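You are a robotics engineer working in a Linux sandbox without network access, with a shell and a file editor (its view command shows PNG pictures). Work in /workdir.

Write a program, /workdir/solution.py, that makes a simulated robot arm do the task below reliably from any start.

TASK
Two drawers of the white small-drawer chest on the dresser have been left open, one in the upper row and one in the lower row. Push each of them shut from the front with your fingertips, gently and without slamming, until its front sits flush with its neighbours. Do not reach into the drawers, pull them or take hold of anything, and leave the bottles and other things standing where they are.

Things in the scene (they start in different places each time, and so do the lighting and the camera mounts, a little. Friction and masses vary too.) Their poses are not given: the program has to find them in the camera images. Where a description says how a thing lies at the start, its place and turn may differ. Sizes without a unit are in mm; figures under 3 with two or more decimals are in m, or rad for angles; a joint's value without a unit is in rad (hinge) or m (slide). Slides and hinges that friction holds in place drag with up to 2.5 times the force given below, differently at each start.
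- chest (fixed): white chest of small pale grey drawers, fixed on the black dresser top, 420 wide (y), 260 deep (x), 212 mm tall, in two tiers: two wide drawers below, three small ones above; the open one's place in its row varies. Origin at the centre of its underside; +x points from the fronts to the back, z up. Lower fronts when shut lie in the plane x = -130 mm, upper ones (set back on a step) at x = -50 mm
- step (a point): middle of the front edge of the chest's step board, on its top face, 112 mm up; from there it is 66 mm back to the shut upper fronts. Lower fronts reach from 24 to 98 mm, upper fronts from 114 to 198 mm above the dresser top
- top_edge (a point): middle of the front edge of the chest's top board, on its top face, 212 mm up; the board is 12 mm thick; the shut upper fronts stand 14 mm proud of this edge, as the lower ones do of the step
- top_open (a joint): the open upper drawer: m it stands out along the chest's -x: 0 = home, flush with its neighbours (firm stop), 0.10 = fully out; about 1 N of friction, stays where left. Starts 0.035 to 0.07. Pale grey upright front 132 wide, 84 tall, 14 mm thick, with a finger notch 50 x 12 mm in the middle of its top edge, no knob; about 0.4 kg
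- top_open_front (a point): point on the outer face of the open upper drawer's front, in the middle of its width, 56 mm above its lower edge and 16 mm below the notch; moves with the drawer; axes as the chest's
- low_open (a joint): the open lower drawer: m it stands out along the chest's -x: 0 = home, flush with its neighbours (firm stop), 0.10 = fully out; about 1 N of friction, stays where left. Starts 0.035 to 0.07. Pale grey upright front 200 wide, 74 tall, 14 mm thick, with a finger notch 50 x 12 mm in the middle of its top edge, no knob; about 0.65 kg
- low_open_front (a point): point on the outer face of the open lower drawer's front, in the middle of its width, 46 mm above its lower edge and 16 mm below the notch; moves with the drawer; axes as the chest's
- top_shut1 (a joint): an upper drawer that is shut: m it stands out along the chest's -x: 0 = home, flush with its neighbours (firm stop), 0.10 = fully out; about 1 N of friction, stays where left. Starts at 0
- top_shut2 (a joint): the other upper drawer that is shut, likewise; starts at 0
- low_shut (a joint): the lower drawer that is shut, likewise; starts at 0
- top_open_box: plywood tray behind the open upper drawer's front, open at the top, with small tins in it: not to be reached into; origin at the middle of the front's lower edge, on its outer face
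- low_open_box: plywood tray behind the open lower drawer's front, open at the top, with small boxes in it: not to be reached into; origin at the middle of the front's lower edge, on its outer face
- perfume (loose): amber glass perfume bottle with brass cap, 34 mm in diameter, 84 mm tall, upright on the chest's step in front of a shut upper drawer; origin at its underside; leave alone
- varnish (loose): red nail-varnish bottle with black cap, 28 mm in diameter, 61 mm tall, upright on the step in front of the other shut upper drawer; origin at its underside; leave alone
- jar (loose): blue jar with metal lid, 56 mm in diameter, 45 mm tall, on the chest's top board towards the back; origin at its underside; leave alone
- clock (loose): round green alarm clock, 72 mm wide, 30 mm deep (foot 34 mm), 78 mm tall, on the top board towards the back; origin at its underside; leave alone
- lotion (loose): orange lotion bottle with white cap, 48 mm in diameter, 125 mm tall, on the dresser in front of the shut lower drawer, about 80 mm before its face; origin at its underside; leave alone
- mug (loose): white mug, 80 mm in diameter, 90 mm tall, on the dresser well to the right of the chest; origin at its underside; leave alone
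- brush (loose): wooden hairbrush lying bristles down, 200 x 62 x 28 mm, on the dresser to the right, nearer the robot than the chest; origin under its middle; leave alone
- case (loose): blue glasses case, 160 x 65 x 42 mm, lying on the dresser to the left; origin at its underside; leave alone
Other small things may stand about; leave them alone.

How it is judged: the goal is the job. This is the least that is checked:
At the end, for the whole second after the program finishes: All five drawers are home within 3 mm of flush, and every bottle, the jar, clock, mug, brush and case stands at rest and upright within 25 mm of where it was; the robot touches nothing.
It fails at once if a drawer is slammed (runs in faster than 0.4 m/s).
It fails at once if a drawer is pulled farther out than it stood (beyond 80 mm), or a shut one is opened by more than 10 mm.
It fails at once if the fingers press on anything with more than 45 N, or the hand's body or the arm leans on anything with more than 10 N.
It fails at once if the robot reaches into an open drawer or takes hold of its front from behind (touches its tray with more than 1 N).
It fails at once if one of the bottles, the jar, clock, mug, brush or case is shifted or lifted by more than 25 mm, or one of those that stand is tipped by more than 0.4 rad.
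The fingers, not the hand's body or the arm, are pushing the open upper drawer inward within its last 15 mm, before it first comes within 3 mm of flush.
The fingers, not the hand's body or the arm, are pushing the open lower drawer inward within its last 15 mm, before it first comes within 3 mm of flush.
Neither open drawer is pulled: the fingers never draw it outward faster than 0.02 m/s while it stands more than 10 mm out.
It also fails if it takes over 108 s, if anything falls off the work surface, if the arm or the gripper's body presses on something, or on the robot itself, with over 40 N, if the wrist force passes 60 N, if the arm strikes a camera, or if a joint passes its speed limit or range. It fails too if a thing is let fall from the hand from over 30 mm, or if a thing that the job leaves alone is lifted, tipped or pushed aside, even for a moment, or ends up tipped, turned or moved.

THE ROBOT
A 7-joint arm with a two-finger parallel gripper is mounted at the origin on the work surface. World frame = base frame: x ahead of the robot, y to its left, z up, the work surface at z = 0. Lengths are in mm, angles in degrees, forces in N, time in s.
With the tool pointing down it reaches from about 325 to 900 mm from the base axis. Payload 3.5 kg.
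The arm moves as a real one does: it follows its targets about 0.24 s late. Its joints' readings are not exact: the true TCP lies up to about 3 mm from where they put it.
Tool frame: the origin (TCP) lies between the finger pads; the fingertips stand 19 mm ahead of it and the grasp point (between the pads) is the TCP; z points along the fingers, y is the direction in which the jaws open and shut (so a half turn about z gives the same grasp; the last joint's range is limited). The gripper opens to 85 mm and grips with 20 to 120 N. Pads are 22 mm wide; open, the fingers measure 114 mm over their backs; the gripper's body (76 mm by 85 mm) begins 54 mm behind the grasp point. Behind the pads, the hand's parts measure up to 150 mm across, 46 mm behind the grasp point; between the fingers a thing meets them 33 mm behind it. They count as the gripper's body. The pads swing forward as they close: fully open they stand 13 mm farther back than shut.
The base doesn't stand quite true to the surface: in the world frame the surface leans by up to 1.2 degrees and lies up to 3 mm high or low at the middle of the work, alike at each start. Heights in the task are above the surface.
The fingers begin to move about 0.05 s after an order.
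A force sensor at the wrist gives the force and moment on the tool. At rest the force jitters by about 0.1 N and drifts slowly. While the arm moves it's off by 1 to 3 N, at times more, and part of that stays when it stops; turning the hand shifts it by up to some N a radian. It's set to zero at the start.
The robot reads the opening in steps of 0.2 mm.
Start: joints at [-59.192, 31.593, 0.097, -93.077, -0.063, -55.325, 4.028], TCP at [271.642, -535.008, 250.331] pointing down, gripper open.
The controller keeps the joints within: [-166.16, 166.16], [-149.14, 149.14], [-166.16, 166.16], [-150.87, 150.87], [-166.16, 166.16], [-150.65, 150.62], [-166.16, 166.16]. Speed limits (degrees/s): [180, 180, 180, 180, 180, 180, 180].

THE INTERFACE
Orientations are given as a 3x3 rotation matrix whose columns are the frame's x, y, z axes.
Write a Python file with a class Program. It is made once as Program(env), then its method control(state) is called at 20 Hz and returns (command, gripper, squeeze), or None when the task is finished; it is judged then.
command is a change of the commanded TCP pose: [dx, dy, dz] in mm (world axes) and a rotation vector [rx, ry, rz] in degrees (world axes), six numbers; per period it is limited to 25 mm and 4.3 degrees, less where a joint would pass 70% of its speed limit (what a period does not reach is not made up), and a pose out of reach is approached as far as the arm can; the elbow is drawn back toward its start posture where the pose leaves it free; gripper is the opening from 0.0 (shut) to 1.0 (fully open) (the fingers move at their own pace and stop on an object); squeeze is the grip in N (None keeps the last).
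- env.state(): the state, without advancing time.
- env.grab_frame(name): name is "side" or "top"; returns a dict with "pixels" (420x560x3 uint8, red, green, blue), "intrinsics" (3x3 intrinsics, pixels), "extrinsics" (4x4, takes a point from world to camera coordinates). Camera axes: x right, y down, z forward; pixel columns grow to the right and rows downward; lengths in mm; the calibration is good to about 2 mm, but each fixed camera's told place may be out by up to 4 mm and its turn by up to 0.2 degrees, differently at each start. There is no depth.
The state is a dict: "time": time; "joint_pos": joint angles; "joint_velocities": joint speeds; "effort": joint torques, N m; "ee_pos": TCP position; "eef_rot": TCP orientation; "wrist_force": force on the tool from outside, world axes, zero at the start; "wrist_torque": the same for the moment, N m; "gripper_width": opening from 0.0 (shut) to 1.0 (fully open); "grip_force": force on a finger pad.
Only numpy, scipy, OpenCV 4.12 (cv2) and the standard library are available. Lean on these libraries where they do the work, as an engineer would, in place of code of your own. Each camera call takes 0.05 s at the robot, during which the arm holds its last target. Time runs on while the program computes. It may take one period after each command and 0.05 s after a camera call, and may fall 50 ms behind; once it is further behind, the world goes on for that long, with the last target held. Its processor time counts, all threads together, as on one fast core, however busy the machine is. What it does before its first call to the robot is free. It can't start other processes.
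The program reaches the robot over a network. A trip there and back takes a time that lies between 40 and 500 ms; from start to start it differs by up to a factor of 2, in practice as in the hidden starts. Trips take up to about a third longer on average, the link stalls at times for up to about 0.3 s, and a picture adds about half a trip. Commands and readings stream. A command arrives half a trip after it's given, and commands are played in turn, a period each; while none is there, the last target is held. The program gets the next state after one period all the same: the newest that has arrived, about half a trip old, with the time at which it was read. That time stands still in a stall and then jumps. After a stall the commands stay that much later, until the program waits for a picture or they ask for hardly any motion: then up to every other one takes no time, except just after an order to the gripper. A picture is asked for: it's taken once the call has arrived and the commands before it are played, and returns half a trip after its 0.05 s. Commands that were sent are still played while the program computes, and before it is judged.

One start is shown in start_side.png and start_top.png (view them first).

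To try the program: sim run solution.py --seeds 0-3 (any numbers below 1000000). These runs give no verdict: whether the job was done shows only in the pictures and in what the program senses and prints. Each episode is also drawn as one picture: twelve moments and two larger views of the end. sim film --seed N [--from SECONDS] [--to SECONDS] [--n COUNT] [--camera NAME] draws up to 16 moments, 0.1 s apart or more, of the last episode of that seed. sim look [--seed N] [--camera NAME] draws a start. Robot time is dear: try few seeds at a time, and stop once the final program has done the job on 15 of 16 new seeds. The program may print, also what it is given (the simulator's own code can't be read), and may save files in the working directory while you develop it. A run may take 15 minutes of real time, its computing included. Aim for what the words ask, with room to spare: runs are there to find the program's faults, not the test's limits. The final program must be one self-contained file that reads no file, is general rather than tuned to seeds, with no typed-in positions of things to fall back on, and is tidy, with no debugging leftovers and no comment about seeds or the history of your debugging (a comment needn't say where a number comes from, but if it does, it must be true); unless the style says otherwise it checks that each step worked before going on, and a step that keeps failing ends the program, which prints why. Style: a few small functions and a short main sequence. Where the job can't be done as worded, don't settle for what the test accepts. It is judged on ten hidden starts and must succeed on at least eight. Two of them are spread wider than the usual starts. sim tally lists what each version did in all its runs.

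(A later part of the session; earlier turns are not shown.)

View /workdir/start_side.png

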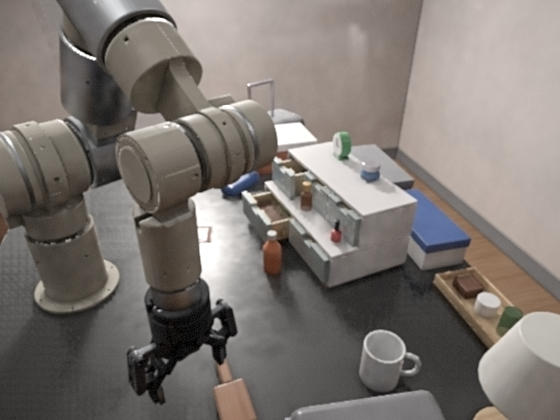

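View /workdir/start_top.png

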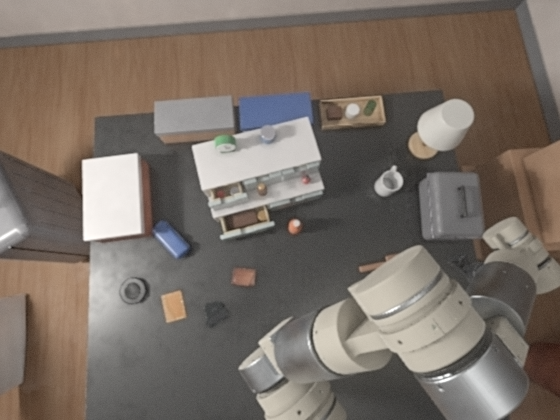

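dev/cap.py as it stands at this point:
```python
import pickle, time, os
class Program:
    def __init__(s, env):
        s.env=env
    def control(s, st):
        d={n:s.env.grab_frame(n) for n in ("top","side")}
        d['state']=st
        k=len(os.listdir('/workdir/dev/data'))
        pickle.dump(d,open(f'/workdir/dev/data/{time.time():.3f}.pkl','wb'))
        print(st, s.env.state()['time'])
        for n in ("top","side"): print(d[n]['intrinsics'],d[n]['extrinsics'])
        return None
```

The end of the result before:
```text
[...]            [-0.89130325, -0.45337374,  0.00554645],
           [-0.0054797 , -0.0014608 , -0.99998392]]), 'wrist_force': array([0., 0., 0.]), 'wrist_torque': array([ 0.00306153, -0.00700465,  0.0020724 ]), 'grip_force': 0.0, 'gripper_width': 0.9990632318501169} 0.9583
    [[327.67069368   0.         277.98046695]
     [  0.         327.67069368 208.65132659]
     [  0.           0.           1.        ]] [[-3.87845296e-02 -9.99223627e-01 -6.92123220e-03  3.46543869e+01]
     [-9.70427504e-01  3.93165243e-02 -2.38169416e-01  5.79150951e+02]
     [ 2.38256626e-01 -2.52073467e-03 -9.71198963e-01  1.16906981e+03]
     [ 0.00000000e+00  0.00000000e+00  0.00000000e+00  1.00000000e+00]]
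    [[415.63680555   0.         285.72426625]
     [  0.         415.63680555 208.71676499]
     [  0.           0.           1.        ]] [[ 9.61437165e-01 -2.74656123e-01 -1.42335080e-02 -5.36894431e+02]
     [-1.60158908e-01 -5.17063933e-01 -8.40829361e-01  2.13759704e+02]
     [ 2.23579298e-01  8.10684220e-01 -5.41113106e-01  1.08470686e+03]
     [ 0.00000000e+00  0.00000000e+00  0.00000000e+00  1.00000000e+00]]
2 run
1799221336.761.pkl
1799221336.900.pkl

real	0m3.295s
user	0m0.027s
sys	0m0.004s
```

```bash
cd /workdir; sed -i '/print/d' dev/cap.py; sim run dev/cap.py --seeds 2-15 | tail -3; cd dev/data; i=0; for f in $(ls *.pkl | sort); do mv $f s$i.pkl; i=$((i+1)); done; cd ..; python3 -c "
import pickle,cv2,numpy as np
I=[];J=[]
for i in range(16):
    d=pickle.load(open(f'data/s{i}.pkl','rb'))
    for n in ('top','side'):
        E=d[n]['extrinsics']; print(i,n,(-E[:3,:3].T@E[:3,3]).round(), end=' ')
    print()
    I.append(cv2.resize(d['top']['pixels'][110:260,170:400,::-1],None,fx=2,fy=2,interpolation=cv2.INTER_CUBIC))
    J.append(cv2.resize(d['side']['pixels'][120:350,210:450,::-1],None,fx=2,fy=2,interpolation=cv2.INTER_CUBIC))
cv2.imwrite('/tmp/a.png',np.vstack([np.hstack(I[k:k+4]) for k in (0,4,8,12)]))
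cv2.imwrite('/tmp/b.png',np.vstack([np.hstack(J[k:k+4]) for k in (0,4,8,12)]))
"
```

View /tmp/a.png

View /tmp/b.png

```text
seed 15: ran (2.91 s)
  peaks (forces smoothed over 0.04 s; joint_speed as a share of its limit): {'wrist_N': 0.17, 'joint_speed': 0.0}
14 run
0 top [ 285.   15. 1274.] 0 side [ 308. -916.  759.] 
1 top [ 300.    5. 1251.] 1 side [ 309. -931.  745.] 
2 top [ 294.   27. 1265.] 2 side [ 292. -919.  763.] 
3 top [ 294.   33. 1277.] 3 side [ 303. -914.  780.] 
4 top [ 285.    2. 1278.] 4 side [ 324. -943.  774.] 
5 top [ 308.   16. 1278.] 5 side [ 288. -909.  744.] 
6 top [3.220e+02 1.000e+00 1.266e+03] 6 side [ 309. -932.  757.] 
7 top [ 316.   25. 1268.] 7 side [ 323. -928.  782.] 
8 top [ 293.   14. 1277.] 8 side [ 322. -915.  768.] 
9 top [ 282.    6. 1257.] 9 side [ 290. -936.  764.] 
10 top [ 320.    7. 1284.] 10 side [ 325. -914.  783.] 
11 top [ 292.    7. 1283.] 11 side [ 314. -933.  785.] 
12 top [ 318.   12. 1279.] 12 side [ 295. -924.  773.] 
13 top [ 304.   22. 1267.] 13 side [ 292. -913.  776.] 
14 top [ 290.   20. 1277.] 14 side [ 303. -920.  775.] 
15 top [ 315.   13. 1270.] 15 side [ 300. -934.  763.]
```

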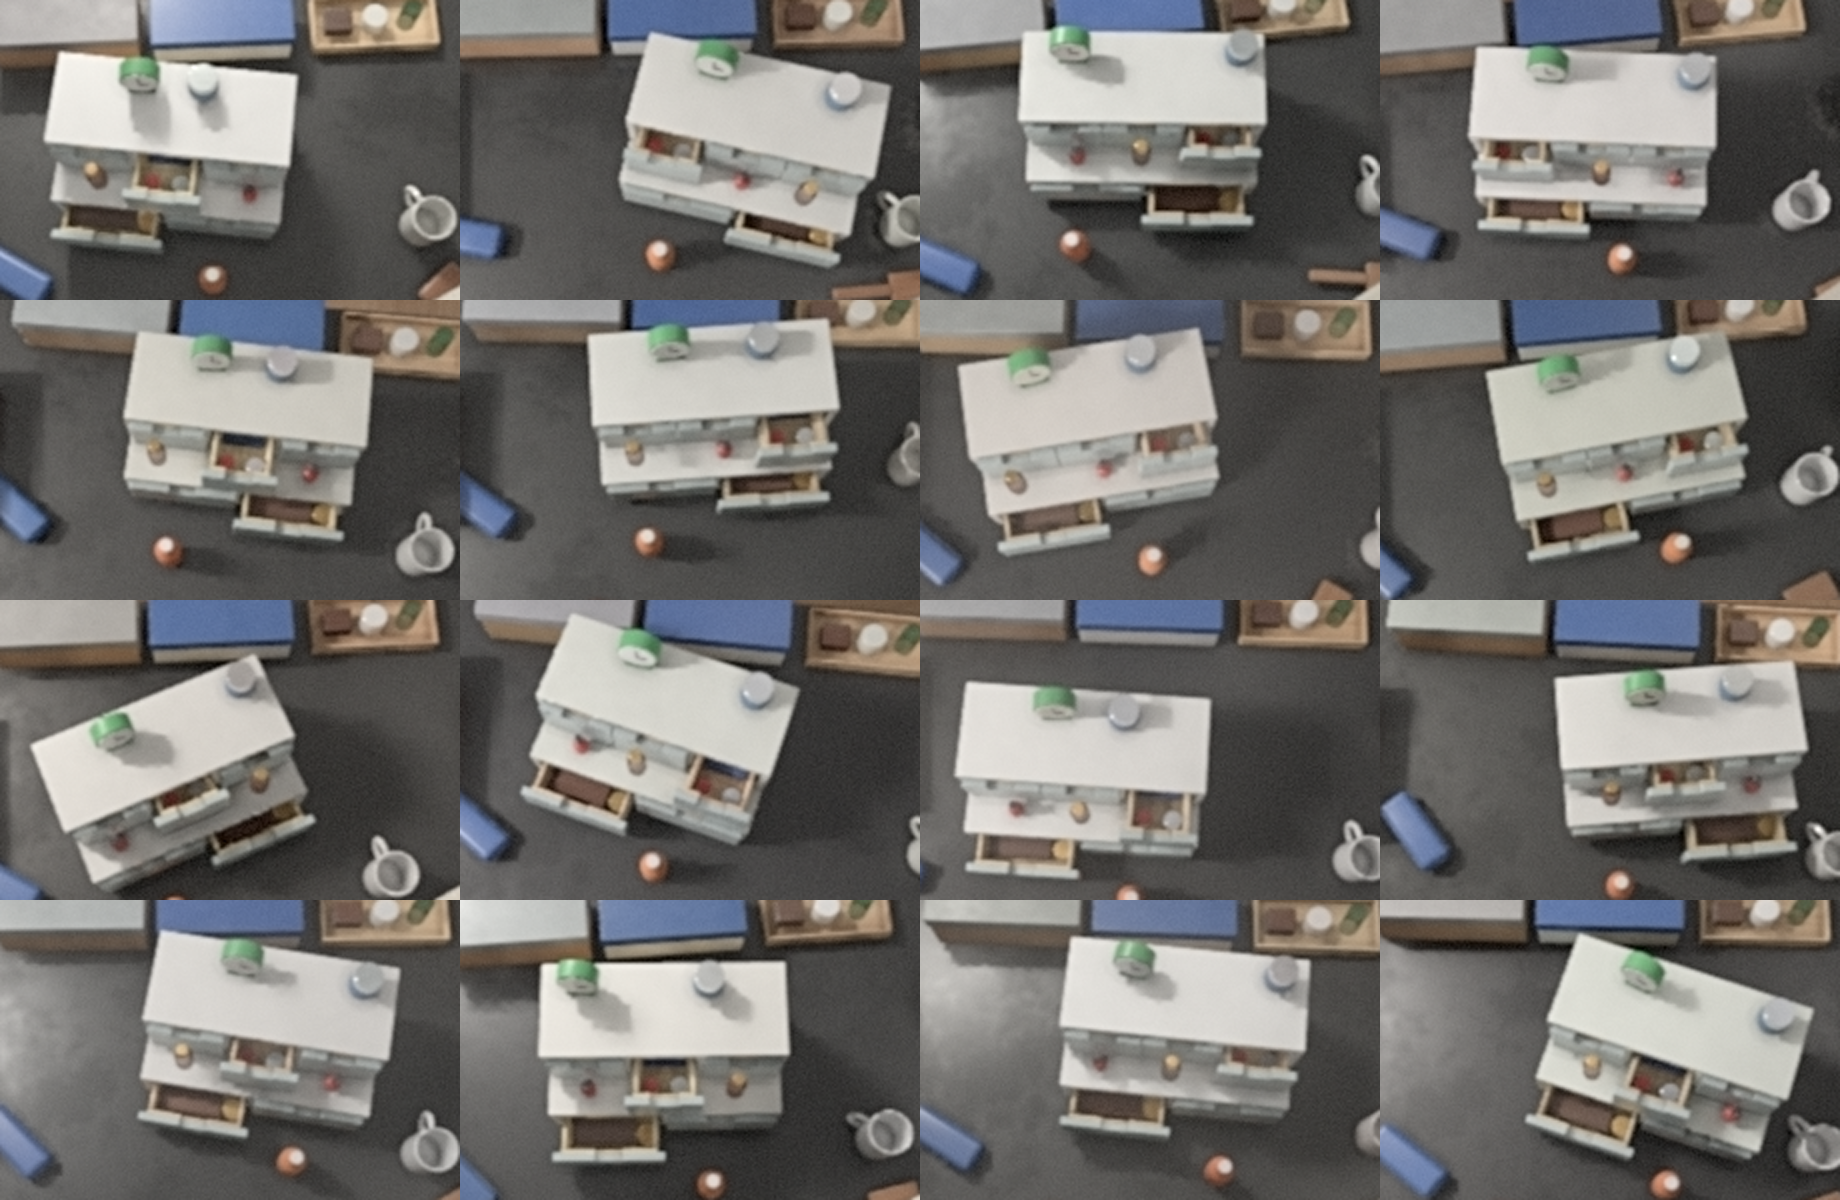

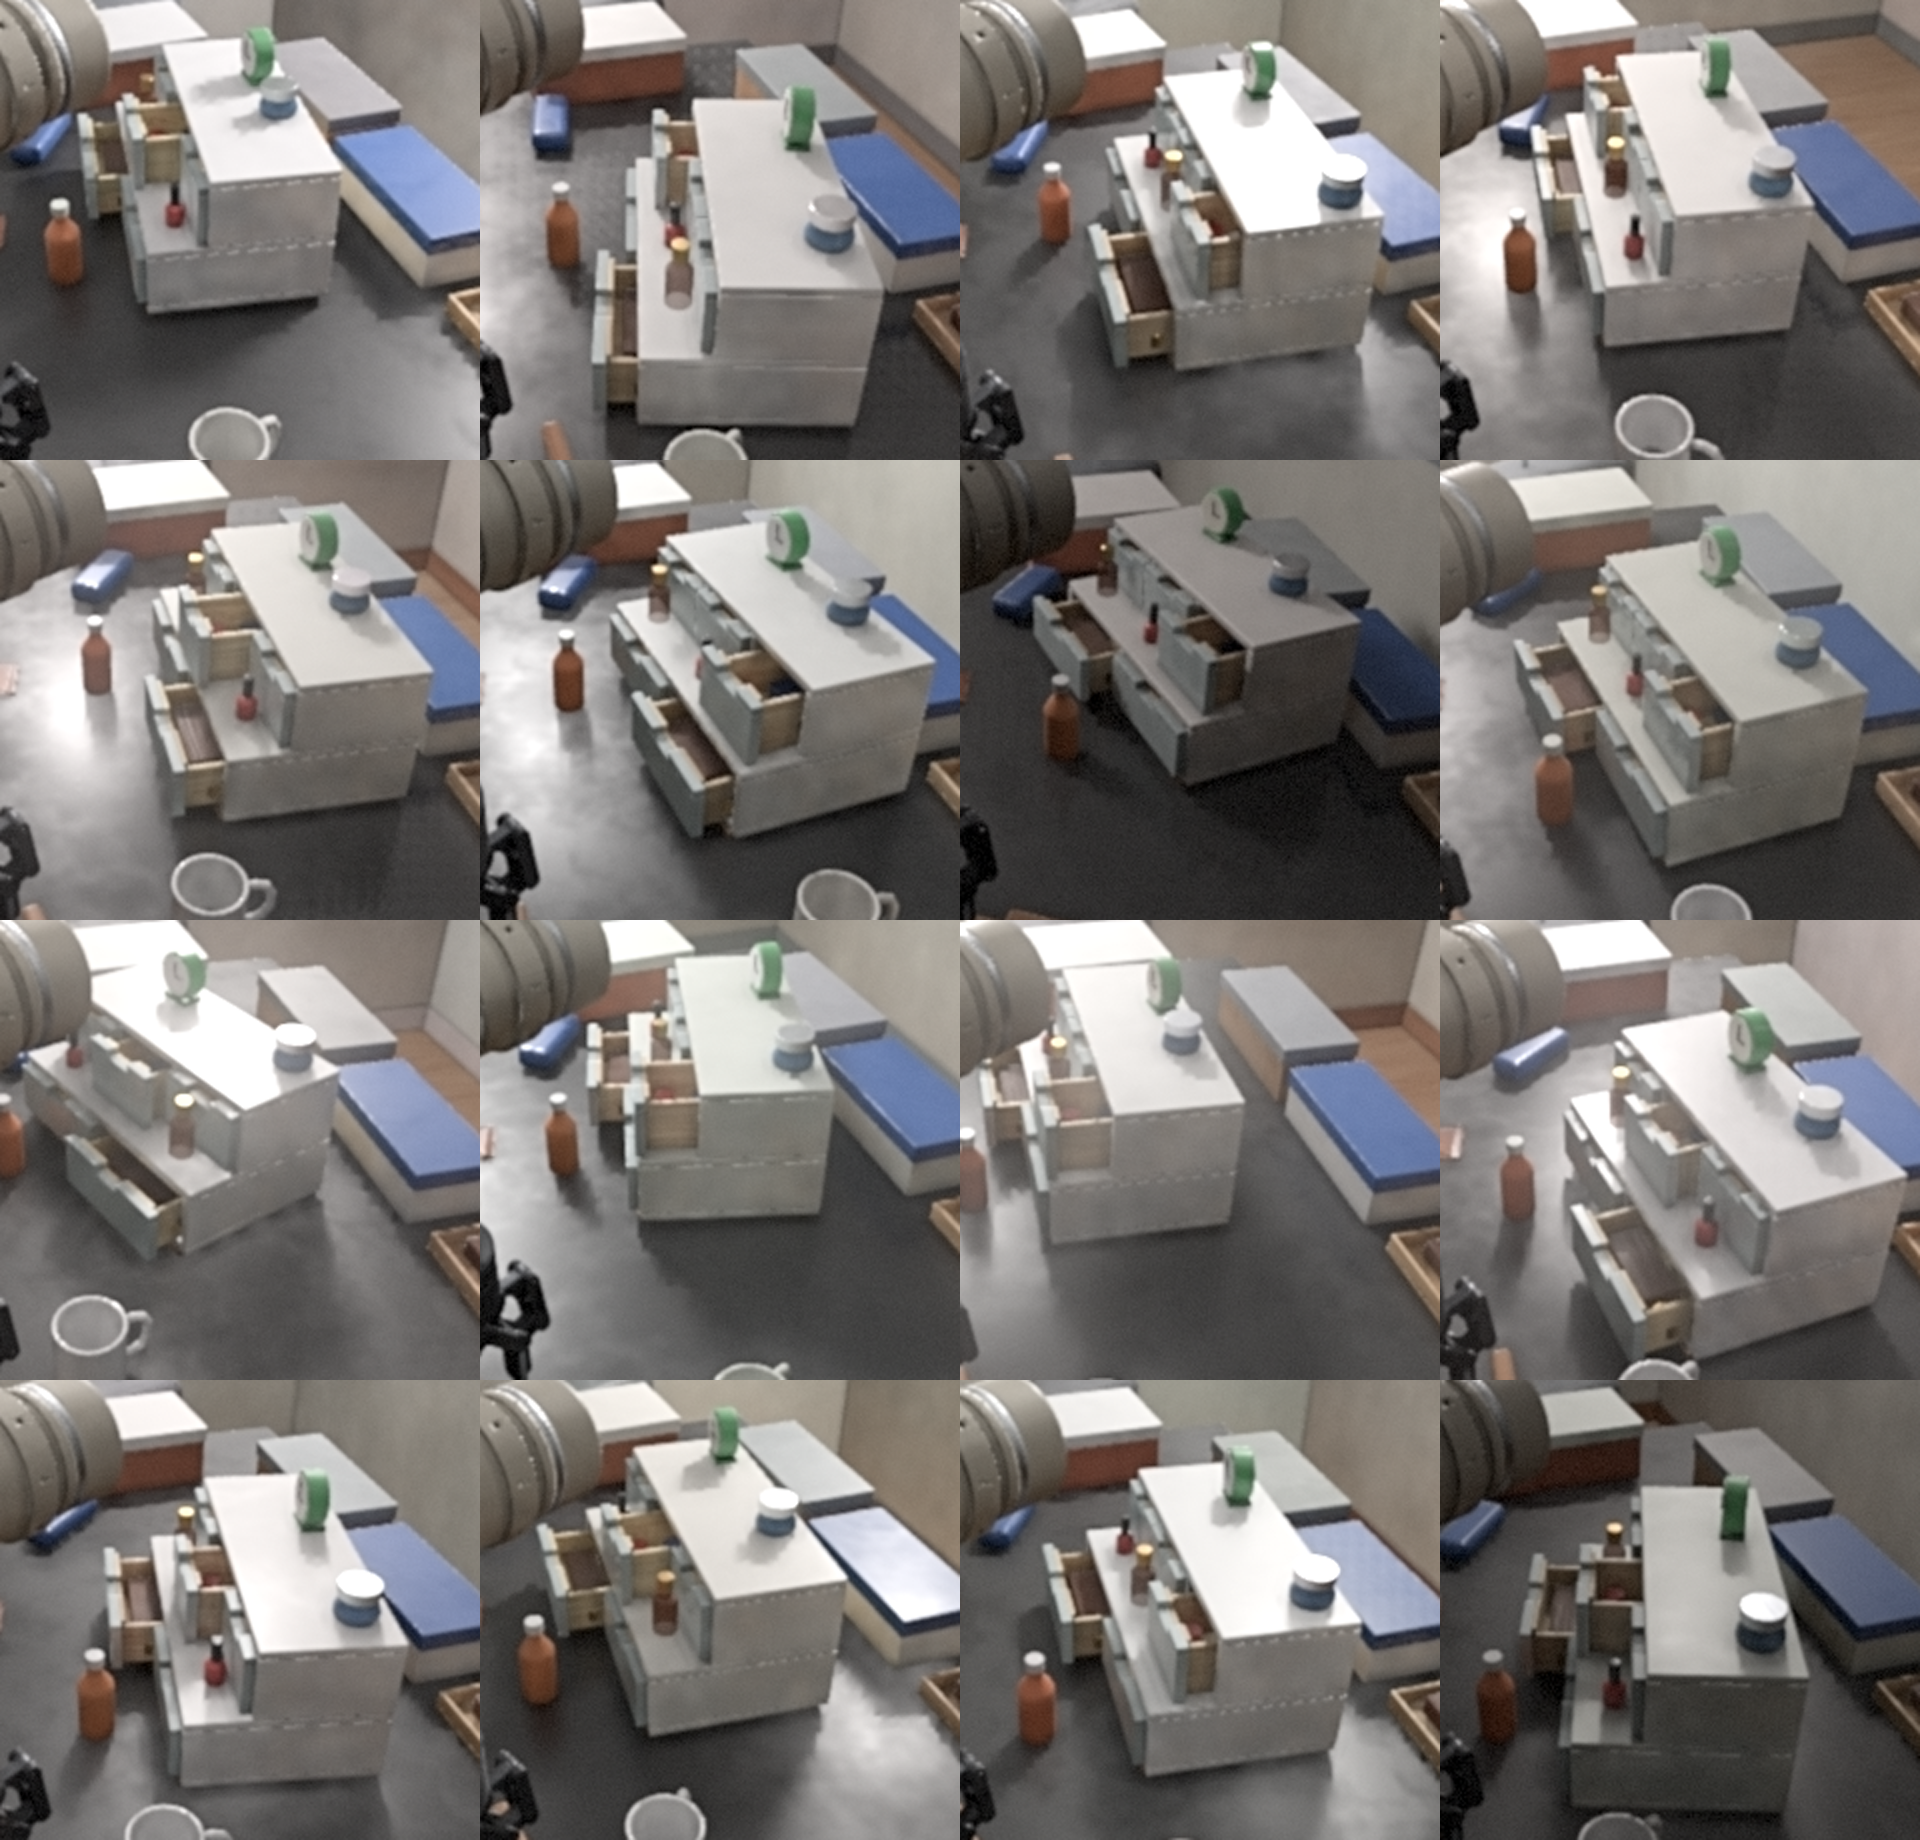

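```bash
cd /workdir; cat > dev/vis.py <<'E'
import cv2, numpy as np
from scipy.ndimage import map_coordinates
from scipy.optimize import minimize
from scipy.spatial.transform import Rotation

BOARD_X, BOARD_Y, BOARD_Z = (-36.0, 130.0), (-210.0, 210.0), 212.0

def to_world(chest, points):
    return Rotation.from_euler("z", chest[2], degrees=True).apply(np.reshape(points,(-1,3))).reshape(np.shape(points)) + [chest[0], chest[1], 0.0]

def grid(xs, ys, z):
    return np.stack(np.broadcast_arrays(*np.ix_(np.atleast_1d(xs), np.atleast_1d(ys)), z), axis=-1).astype(float)

def sample(frame, image, points):
    P = frame["intrinsics"] @ frame["extrinsics"][:3]
    uvw = points @ P[:, :3].T + P[:, 3]
    uv = (uvw[..., :2] / uvw[..., 2:]).astype(np.float32)
    return cv2.remap(image, uv, None, cv2.INTER_CUBIC, borderMode=cv2.BORDER_REPLICATE)

def edge_contrasts(frame, light, chest, gap=4.0):
    xs, ys = np.linspace(BOARD_X[0]+10, BOARD_X[1]-10, 40), np.linspace(BOARD_Y[0]+10, BOARD_Y[1]-10, 100)
    out=[]
    for x, s in zip(BOARD_X, (gap, -gap)):
        a=sample(frame, light, to_world(chest, grid([x+s, x-s], ys, BOARD_Z))); out.append(np.tanh((a[0]-a[1])/0.3).mean())
    for y, s in zip(BOARD_Y, (gap, -gap)):
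        a=sample(frame, light, to_world(chest, grid(xs, [y+s, y-s], BOARD_Z))); out.append(np.tanh((a[:,0]-a[:,1])/0.3).mean())
    return np.array(out)

def coarse(frame, light, step=4.0):
    xs, ys = np.arange(200, 1150, step), np.arange(-650, 650, step)
    nx, ny = round(np.ptp(BOARD_X)/step), round(np.ptp(BOARD_Y)/step)
    res=[]
    for yaw in np.arange(-46, 47, 2.0):
        pts = to_world((0,0,yaw), grid(xs, ys, BOARD_Z))
        pts = to_world((700,0,yaw), grid(np.arange(-400,400,step), np.arange(-550,550,step), BOARD_Z))
        v = sample(frame, light, pts)
        gx = cv2.blur(np.tanh(cv2.Sobel(v,-1,0,1)/4/0.3), (ny,1))
        gy = cv2.blur(np.tanh(cv2.Sobel(v,-1,1,0)/4/0.3), (1,nx))
        sides=np.array([np.roll(gx,nx//2,0), -np.roll(gx,-nx//2,0), np.roll(gy,ny//2,1), -np.roll(gy,-ny//2,1)])
        sc=np.sqrt(np.clip(sides,0,None)).prod(0)
        i=np.unravel_index(sc.argmax(),sc.shape)
        c=to_world((*pts[i][:2],yaw),[-np.mean(BOARD_X),0,0])
        res.append((sc[i],c[0],c[1],yaw))
    return np.array(res)
E
cat > dev/t1.py <<'E'
import pickle,time,sys
sys.path.insert(0,'dev')
from vis import *
T=[];S=[];R=[]
def draw(f,c,k,box):
    im=cv2.resize(f['pixels'][...,::-1],None,fx=k,fy=k,interpolation=cv2.INTER_CUBIC)
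    P=f['intrinsics']@f['extrinsics'][:3]
    for poly in ([[-36,-210,212],[130,-210,212],[130,210,212],[-36,210,212]],[[-116,-210,112],[-116,210,112]],[[-116,-210,112],[-116,-210,0],[130,-210,0],[130,-210,212]]):
        w=to_world(c,np.array(poly,float))@P[:,:3].T+P[:,3]; uv=(w[:,:2]/w[:,2:]+.5)*k-.5
        cv2.polylines(im,[(uv*16).astype(np.int32)],len(poly)==4 and poly[0][2]==212,(0,0,255),1,cv2.LINE_AA,4)
    return im[box[0]*k:box[1]*k,box[2]*k:box[3]*k]
for i in range(16):
    d=pickle.load(open(f'dev/data/s{i}.pkl','rb')); f=d['top']
    t=time.process_time()
    light=np.log(cv2.GaussianBlur(f['pixels'].astype(np.float32).mean(2),(0,0),0.7)+10)
    r=coarse(f,light); b=r[r[:,0].argmax()]
    far=r[(np.hypot(*(r[:,1:3]-b[1:3]).T)>25)|(abs(r[:,3]-b[3])>8)]
    o=minimize(lambda c:-edge_contrasts(f,light,c).sum(),b[1:],method='Nelder-Mead',options=dict(initial_simplex=b[1:]+np.vstack([np.zeros(3),np.diag([3,3,1])]),xatol=.05))
    print(i,b.round(2),far[:,0].max().round(2),o.x.round(1),edge_contrasts(f,light,o.x).round(2),round(time.process_time()-t,2))
    T.append(draw(f,o.x,2,(110,260,170,400)));S.append(draw(d['side'],o.x,2,(120,350,210,450)))
    v=sample(f,f['pixels'],to_world(o.x,grid(np.arange(140,-300,-1.),np.arange(230,-230,-1.),195.)))
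    R.append(v[...,::-1])
for n,I in (('a',T),('b',S),('c',R)): cv2.imwrite(f'/tmp/{n}.png',np.vstack([np.hstack(I[k:k+4]) for k in (0,4,8,12)]))
E
python3 dev/t1.py
```

View /tmp/b.png

View /tmp/c.png

```text
0 [  0.86 660.91  88.3   -8.  ] 0.18 [662.8  90.9  -8.6] [0.91 0.87 0.98 0.98] 0.42
1 [   0.67  663.7  -133.18  -14.  ] 0.16 [ 662.2 -130.7  -14.7] [0.74 0.71 0.98 0.92] 0.54
2 [  0.74 706.65 -22.82  -6.  ] 0.13 [705.7 -21.6  -6.5] [0.9  0.67 0.97 0.95] 0.56
3 [  0.74 684.31  -3.85  -8.  ] 0.15 [685.8  -3.4  -8. ] [0.74 0.81 0.96 0.97] 0.54
4 [ 7.0000e-01  7.0409e+02 -2.6160e+01 -2.0000e+00] 0.11 [703.9 -22.   -2.2] [0.78 0.68 0.97 0.97] 0.59
5 [  0.76 708.94 -37.27   6.  ] 0.1 [709.2 -34.4   5.3] [0.85 0.77 0.92 0.97] 0.59
6 [6.6000e-01 6.9138e+02 7.7680e+01 1.0000e+01] 0.12 [690.9  79.4  11.1] [0.66 0.75 0.96 0.97] 0.56
7 [ 6.4000e-01  6.7921e+02 -6.0500e+01  6.0000e+00] 0.13 [677.8 -58.3   5.6] [0.77 0.6  0.96 0.98] 0.56
8 [  0.84 617.19  78.41  20.  ] 0.13 [616.4  77.6  21. ] [0.93 0.94 0.96 0.95] 0.62
9 [ 6.7000e-01  6.8104e+02  6.8630e+01 -1.4000e+01] 0.16 [680.8  68.6 -13.8] [0.7  0.69 0.99 0.93] 0.61
10 [  0.77 587.93  85.96  -2.  ] 0.1 [586.4  90.1  -2.7] [0.73 0.93 0.98 0.96] 0.52
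11 [   0.86  657.44 -121.1     8.  ] 0.12 [ 655.5 -120.7    7.8] [0.91 0.94 0.97 0.97] 0.5
12 [  0.8  678.87 -79.54 -10.  ] 0.12 [679.1 -77.2 -10.5] [0.81 0.85 0.95 0.96] 0.5
13 [  0.87 658.08  16.97  -4.  ] 0.12 [656.1  17.3  -3.9] [0.93 0.88 0.98 0.95] 0.49
14 [  0.82 677.28 -52.54  -4.  ] 0.11 [676.2 -50.1  -4.2] [0.87 0.86 0.95 0.92] 0.5
15 [   0.87  631.68 -122.9   -18.  ] 0.21 [ 632.  -121.5  -17.5] [0.85 0.97 0.95 0.97] 0.54
```

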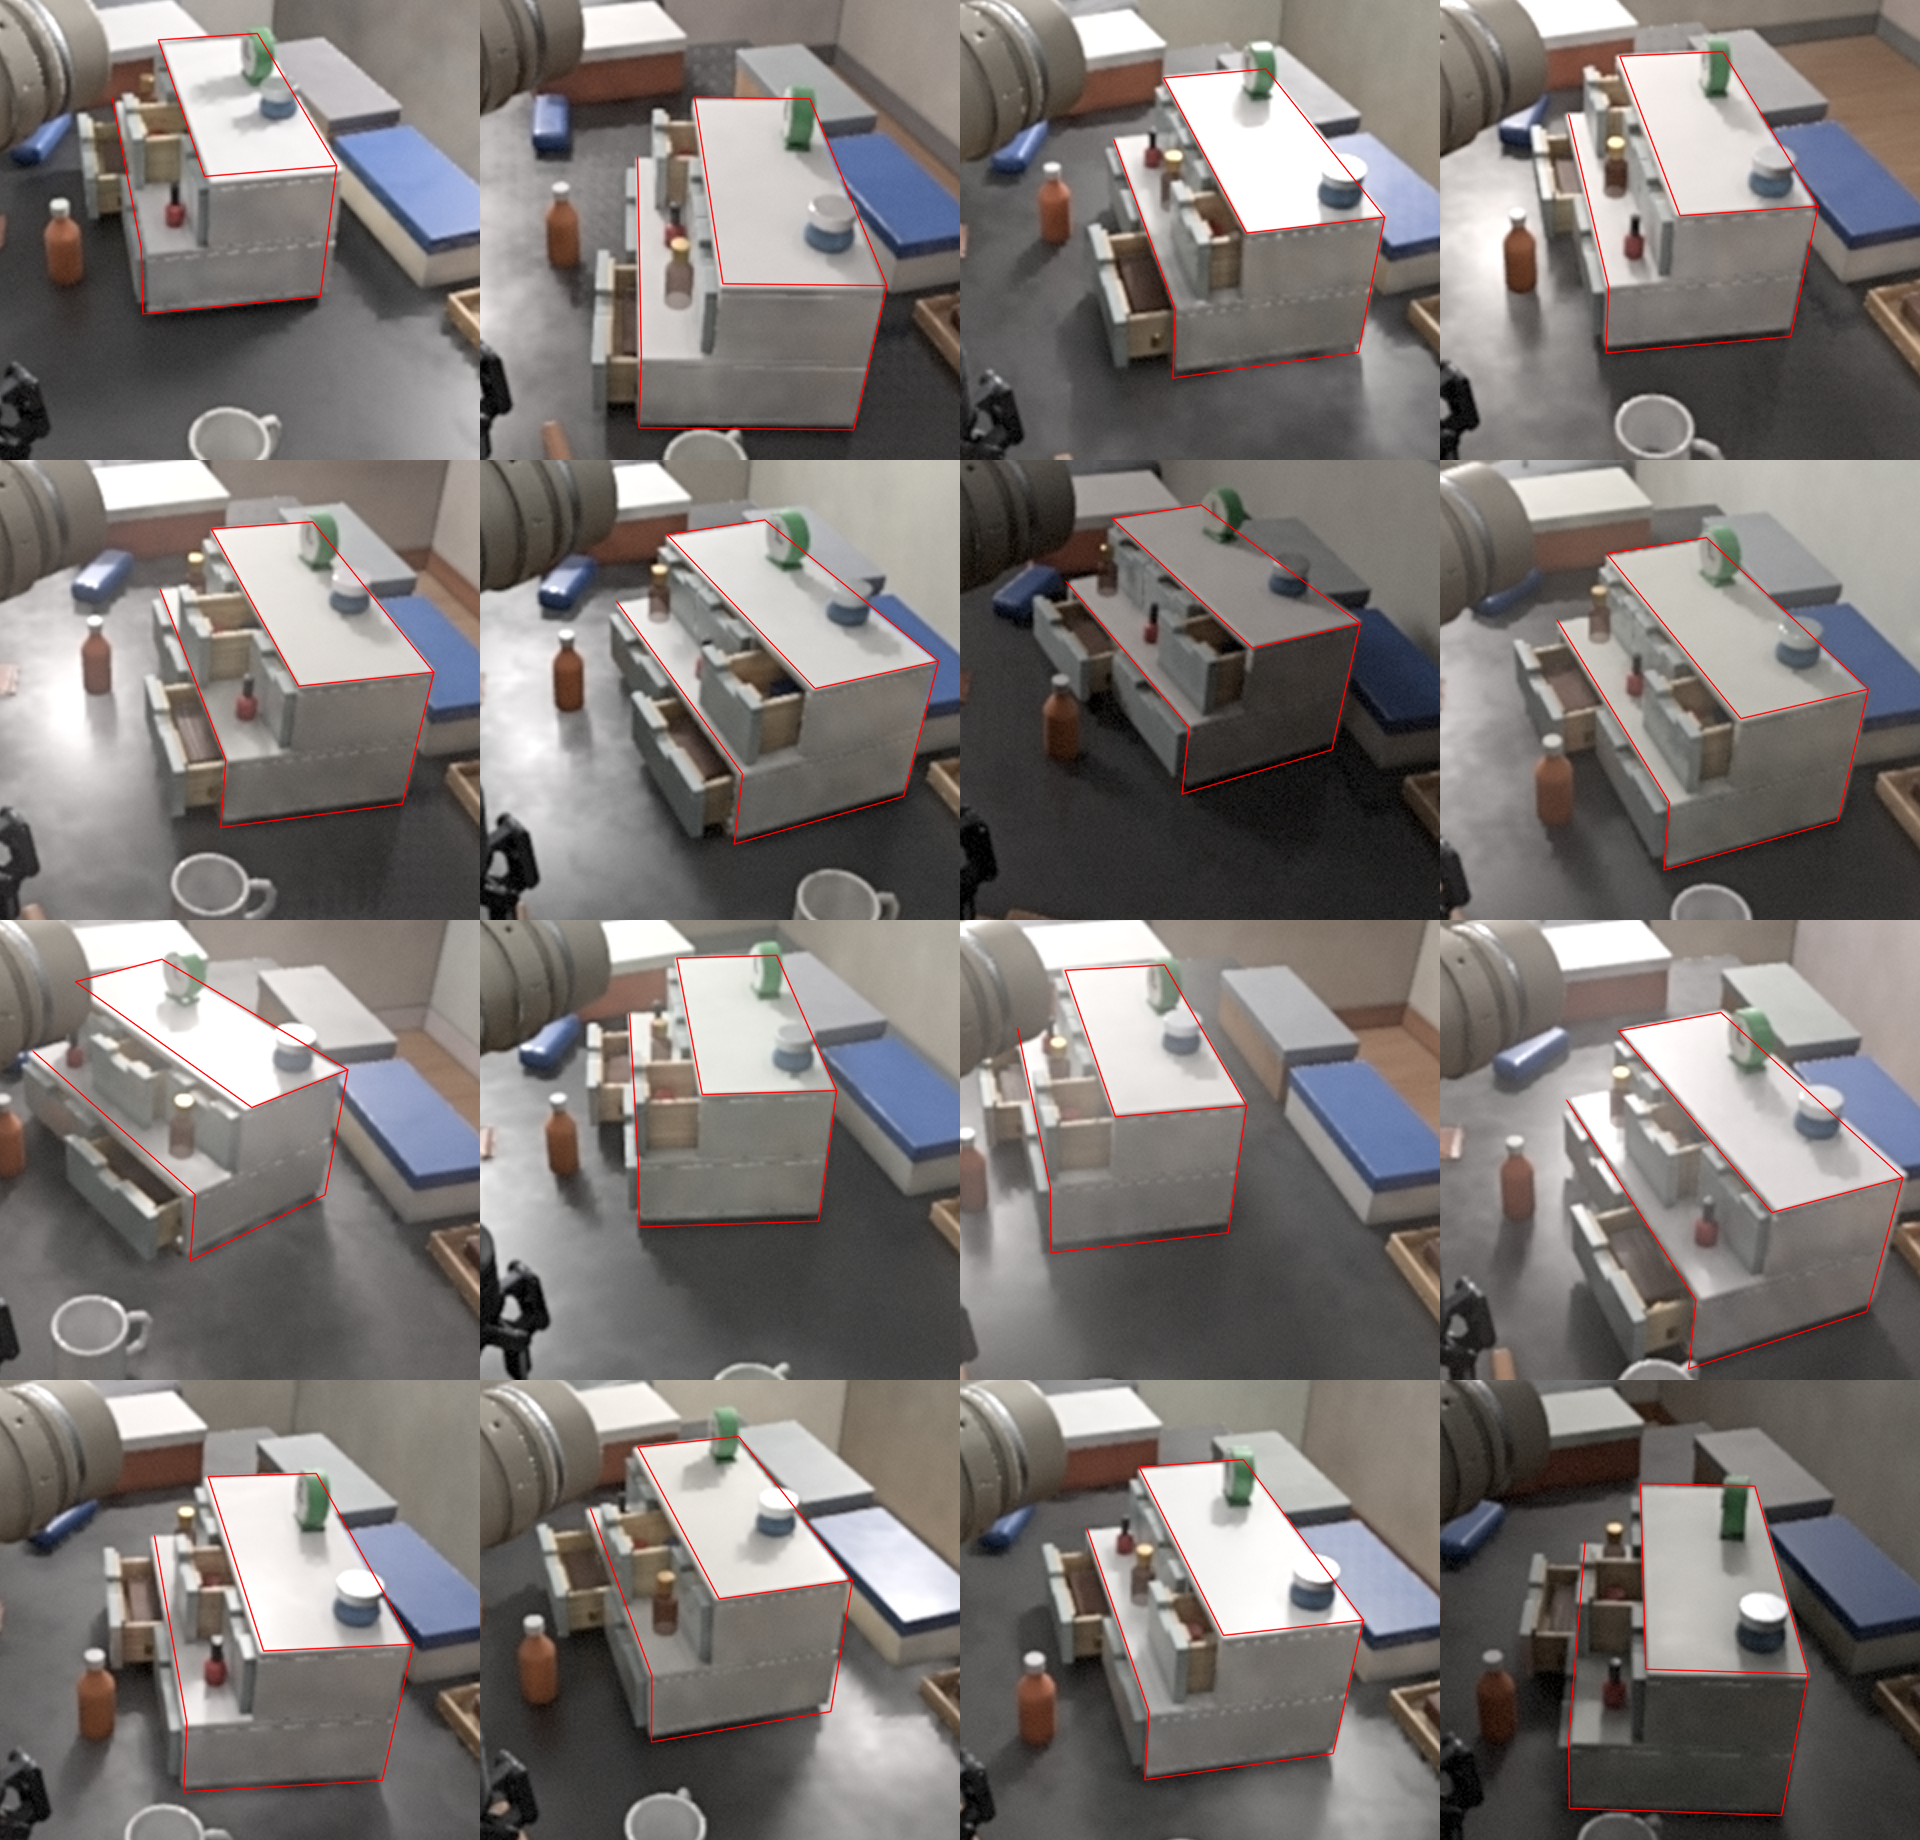

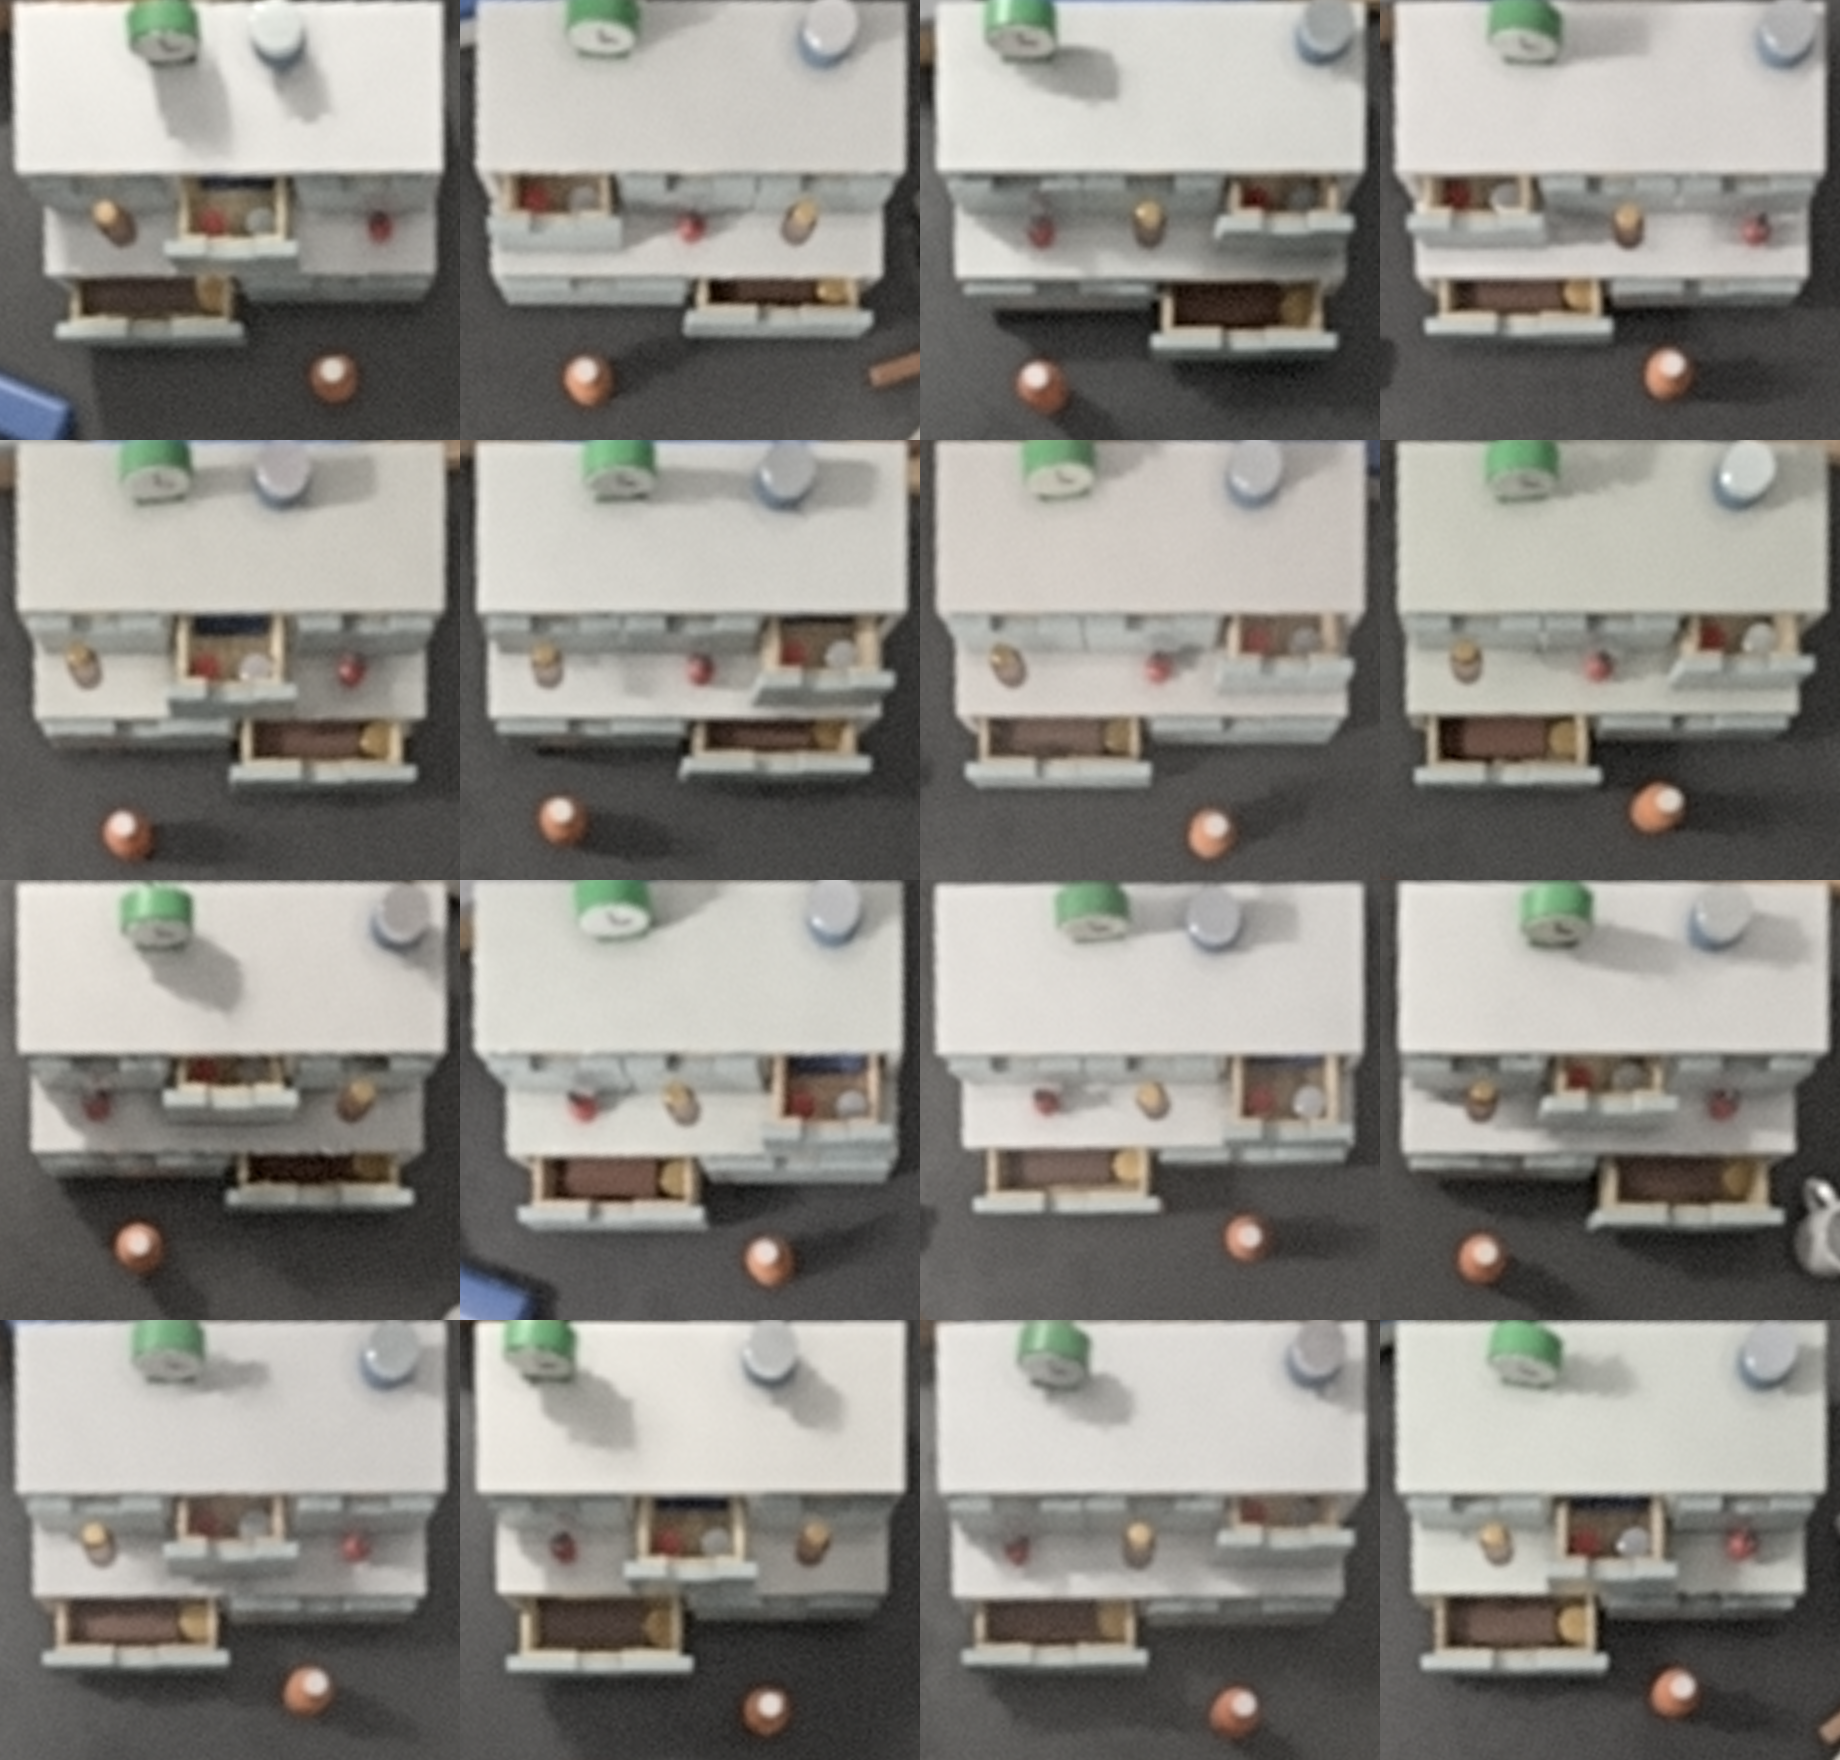

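```bash
cd /workdir; cat > solution.py <<'E'
"""Push the open drawers of the small chest shut with closed fingertips.

The top camera gives the chest's pose (from its white top board) and tells which drawers
are open (their plywood trays show). Each is pushed until the wrist feels its firm stop.
Lengths in mm, angles in degrees, forces in N. A chest pose is (x, y, yaw).
"""
from collections import namedtuple

import cv2
import numpy as np
from scipy.optimize import minimize
from scipy.spatial.transform import Rotation

# The chest, in its own frame.
BOARD_X, BOARD_Y, BOARD_Z = (-36.0, 130.0), (-210.0, 210.0), 212.0
FRONT_THICKNESS = 14.0
Drawer = namedtuple("Drawer", "name face_x y width top_z push_z")  # face_x: when shut
DRAWERS = (
    Drawer("upper left", -50.0, 136.0, 132.0, 198.0, 160.0),
    Drawer("upper middle", -50.0, 0.0, 132.0, 198.0, 160.0),
    Drawer("upper right", -50.0, -136.0, 132.0, 198.0, 160.0),
    Drawer("lower left", -130.0, 102.0, 200.0, 98.0, 60.0),
    Drawer("lower right", -130.0, -102.0, 200.0, 98.0, 60.0),
)

# Seeing.
MIN_EDGE_CONTRAST = 0.3  # on each of the board's four edges, out of 1
TRAY_WARMTH = 0.02       # a drawer warmer in colour than this shows its tray

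# Moving.
PERIOD = 0.05
TILT = 35.0              # the fingers lean this far from straight down toward the chest
TIP_AHEAD, PAD_WIDTH = 19.0, 22.0
TRAVEL_Z = 270.0         # fingertip height that clears the chest and the bottles
STANDOFF = 105.0         # a push starts this far before a shut front
HOME_TOLERANCE = 14.0    # how far a stop may lie from where the camera puts it
TRAVEL_SPEED, TURN_SPEED, NEAR_SPEED, PUSH_SPEED, CREEP_SPEED = 200.0, 35.0, 90.0, 25.0, 3.0
STOP_FORCE, BUMP_FORCE = 7.0, 20.0
TRIES = 2


class Failure(Exception):
    """A step did not work; the message says why."""


def to_world(chest, points):
    """Chest-frame points (..., 3) in the world frame."""
    turn = Rotation.from_euler("z", chest[2], degrees=True).as_matrix()
    return np.asarray(points) @ turn.T + [chest[0], chest[1], 0.0]


def grid(xs, ys, z):
    """Level grid of points, x down the rows and y along the columns."""
    return np.stack(np.broadcast_arrays(*np.ix_(xs, ys), z), axis=-1)


def sample(frame, image, points):
    """What the image shows at a grid of world points."""
    projection = frame["intrinsics"] @ frame["extrinsics"][:3]
    uvw = points @ projection[:, :3].T + projection[:, 3]
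    uv = (uvw[..., :2] / uvw[..., 2:]).astype(np.float32)
    return cv2.remap(image, uv, None, cv2.INTER_CUBIC, borderMode=cv2.BORDER_REPLICATE)


def search_board(frame, light, cell=4.0):
    """Rough chest pose: where in the arm's reach a board-sized rectangle has four bright edges."""
    rows, cols = round(np.ptp(BOARD_X) / cell), round(np.ptp(BOARD_Y) / cell)
    area = grid(np.arange(-450, 450, cell), np.arange(-600, 600, cell), BOARD_Z)
    candidates = []
    for yaw in np.arange(-46.0, 47.0, 2.0):
        points = to_world((700.0, 0.0, yaw), area)
        view = sample(frame, light, points)
        rise_x = cv2.blur(np.tanh(cv2.Sobel(view, -1, 0, 1)), (cols, 1))
        rise_y = cv2.blur(np.tanh(cv2.Sobel(view, -1, 1, 0)), (1, rows))
        edges = [np.roll(rise_x, rows // 2, 0), -np.roll(rise_x, -rows // 2, 0),
                 np.roll(rise_y, cols // 2, 1), -np.roll(rise_y, -cols // 2, 1)]
        score = np.clip(edges, 0.0, None).prod(axis=0)
        centre = points.reshape(-1, 3)[score.argmax()]
        origin = to_world((*centre[:2], yaw), [-np.mean(BOARD_X), 0.0, 0.0])
        candidates.append((score.max(), *origin[:2], yaw))
    return np.array(max(candidates)[1:])


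def edge_contrasts(frame, light, chest, gap=5.0):
    """How much brighter it is just inside than just outside each edge of the top board."""
    xs, ys = np.linspace(*BOARD_X, 40), np.linspace(*BOARD_Y, 100)
    across = np.array([gap, -gap, -gap, gap])
    ends = sample(frame, light, to_world(chest, grid(np.repeat(BOARD_X, 2) + across, ys, BOARD_Z)))
    sides = sample(frame, light, to_world(chest, grid(xs, np.repeat(BOARD_Y, 2) + across, BOARD_Z)))
    return np.array([np.tanh(3.0 * (lines[i] - lines[i + 1])).mean()
                     for lines in (ends, sides.T) for i in (0, 2)])


def find_chest(frame):
    """The chest's pose, or None if its top board is not clearly seen."""
    grey = cv2.cvtColor(frame["pixels"], cv2.COLOR_RGB2GRAY).astype(np.float32)
    light = np.log(cv2.GaussianBlur(grey, (0, 0), 0.7) + 10.0)
    rough = search_board(frame, light)
    simplex = rough + np.vstack([np.zeros(3), np.diag([3.0, 3.0, 1.0])])
    chest = minimize(lambda pose: -edge_contrasts(frame, light, pose).sum(), rough,
                     method="Nelder-Mead", options={"initial_simplex": simplex, "xatol": 0.05}).x
    return chest if edge_contrasts(frame, light, chest).min() > MIN_EDGE_CONTRAST else None


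def tray_warmth(frame, chest, drawer):
    """Mean excess of red over blue, against the white board, where a pulled-out tray shows."""
    pixels = frame["pixels"].astype(np.float32)
    board = grid(np.linspace(*BOARD_X, 20), np.linspace(*BOARD_Y, 40), BOARD_Z)
    white = np.median(sample(frame, pixels, to_world(chest, board)), axis=(0, 1))
    strip = grid(drawer.face_x + FRONT_THICKNESS - np.arange(4.0, 24.0, 2.0),
                 drawer.y + drawer.width * np.linspace(-0.45, 0.45, 60), drawer.top_z)
    colour = sample(frame, pixels, to_world(chest, strip)) / white
    return np.clip(colour[..., 0] - colour[..., 2], 0.0, None).mean()


def open_drawers(frame, chest):
    """The drawers that stand open, upper ones first."""
    return [drawer for drawer in DRAWERS if tray_warmth(frame, chest, drawer) > TRAY_WARMTH]


def hand_pose(chest, x, y, z):
    """TCP pose, leaning toward the chest, with the fingertips' leading edge at a chest-frame point."""
    turn = Rotation.from_euler("xyz", [180.0, -TILT, chest[2]], degrees=True)
    return to_world(chest, [x, y, z]) - turn.apply([PAD_WIDTH / 2, 0.0, TIP_AHEAD]), turn
E
cat > dev/t2.py <<'E'
import pickle,time,sys,glob
sys.path.insert(0,'.')
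from solution import *
for i in range(16):
    d=pickle.load(open(f'dev/data/s{i}.pkl','rb')); f=d['top']
    c=find_chest(f)
    print(i,c.round(1),[round(float(tray_warmth(f,c,k)),3) for k in DRAWERS])
print(hand_pose((0,0,0),0,0,0)[0],hand_pose((0,0,0),0,0,0)[1].as_matrix().round(2))
E
python3 dev/t2.py
```

```text
0 [662.7  91.1  -8.6] [0.005, 0.058, 0.003, 0.086, 0.0]
1 [ 662.1 -130.8  -14.7] [0.134, 0.0, 0.003, 0.0, 0.143]
2 [706.  -21.6  -6.5] [0.001, 0.005, 0.097, 0.003, 0.095]
3 [685.9  -3.3  -8. ] [0.113, 0.003, 0.002, 0.143, 0.001]
4 [703.9 -22.2  -2.2] [0.002, 0.046, 0.001, 0.002, 0.138]
5 [709.2 -34.4   5.3] [0.002, 0.001, 0.099, 0.003, 0.122]
6 [690.7  79.3  11.1] [0.0, 0.0, 0.105, 0.111, 0.0]
7 [677.9 -58.    5.5] [0.001, 0.0, 0.117, 0.145, 0.0]
8 [616.3  77.8  20.9] [0.003, 0.111, 0.008, 0.011, 0.1]
9 [680.8  68.6 -13.8] [0.0, 0.001, 0.054, 0.158, 0.0]
10 [586.5  90.   -2.6] [0.001, 0.002, 0.067, 0.124, 0.001]
11 [ 655.4 -120.6    7.7] [0.005, 0.11, 0.001, 0.005, 0.1]
12 [679.2 -77.4 -10.5] [0.001, 0.087, 0.001, 0.102, 0.002]
13 [656.6  17.4  -4.2] [0.001, 0.044, 0.003, 0.09, 0.0]
14 [676.1 -50.2  -4.2] [0.002, 0.004, 0.086, 0.086, 0.004]
15 [ 631.9 -121.6  -17.6] [0.001, 0.048, 0.001, 0.115, 0.002]
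[-1.99086248e+01  2.32682892e-15  9.25454804e+00] [[ 0.82 -0.    0.57]
 [ 0.   -1.   -0.  ]
 [ 0.57  0.   -0.82]]
```

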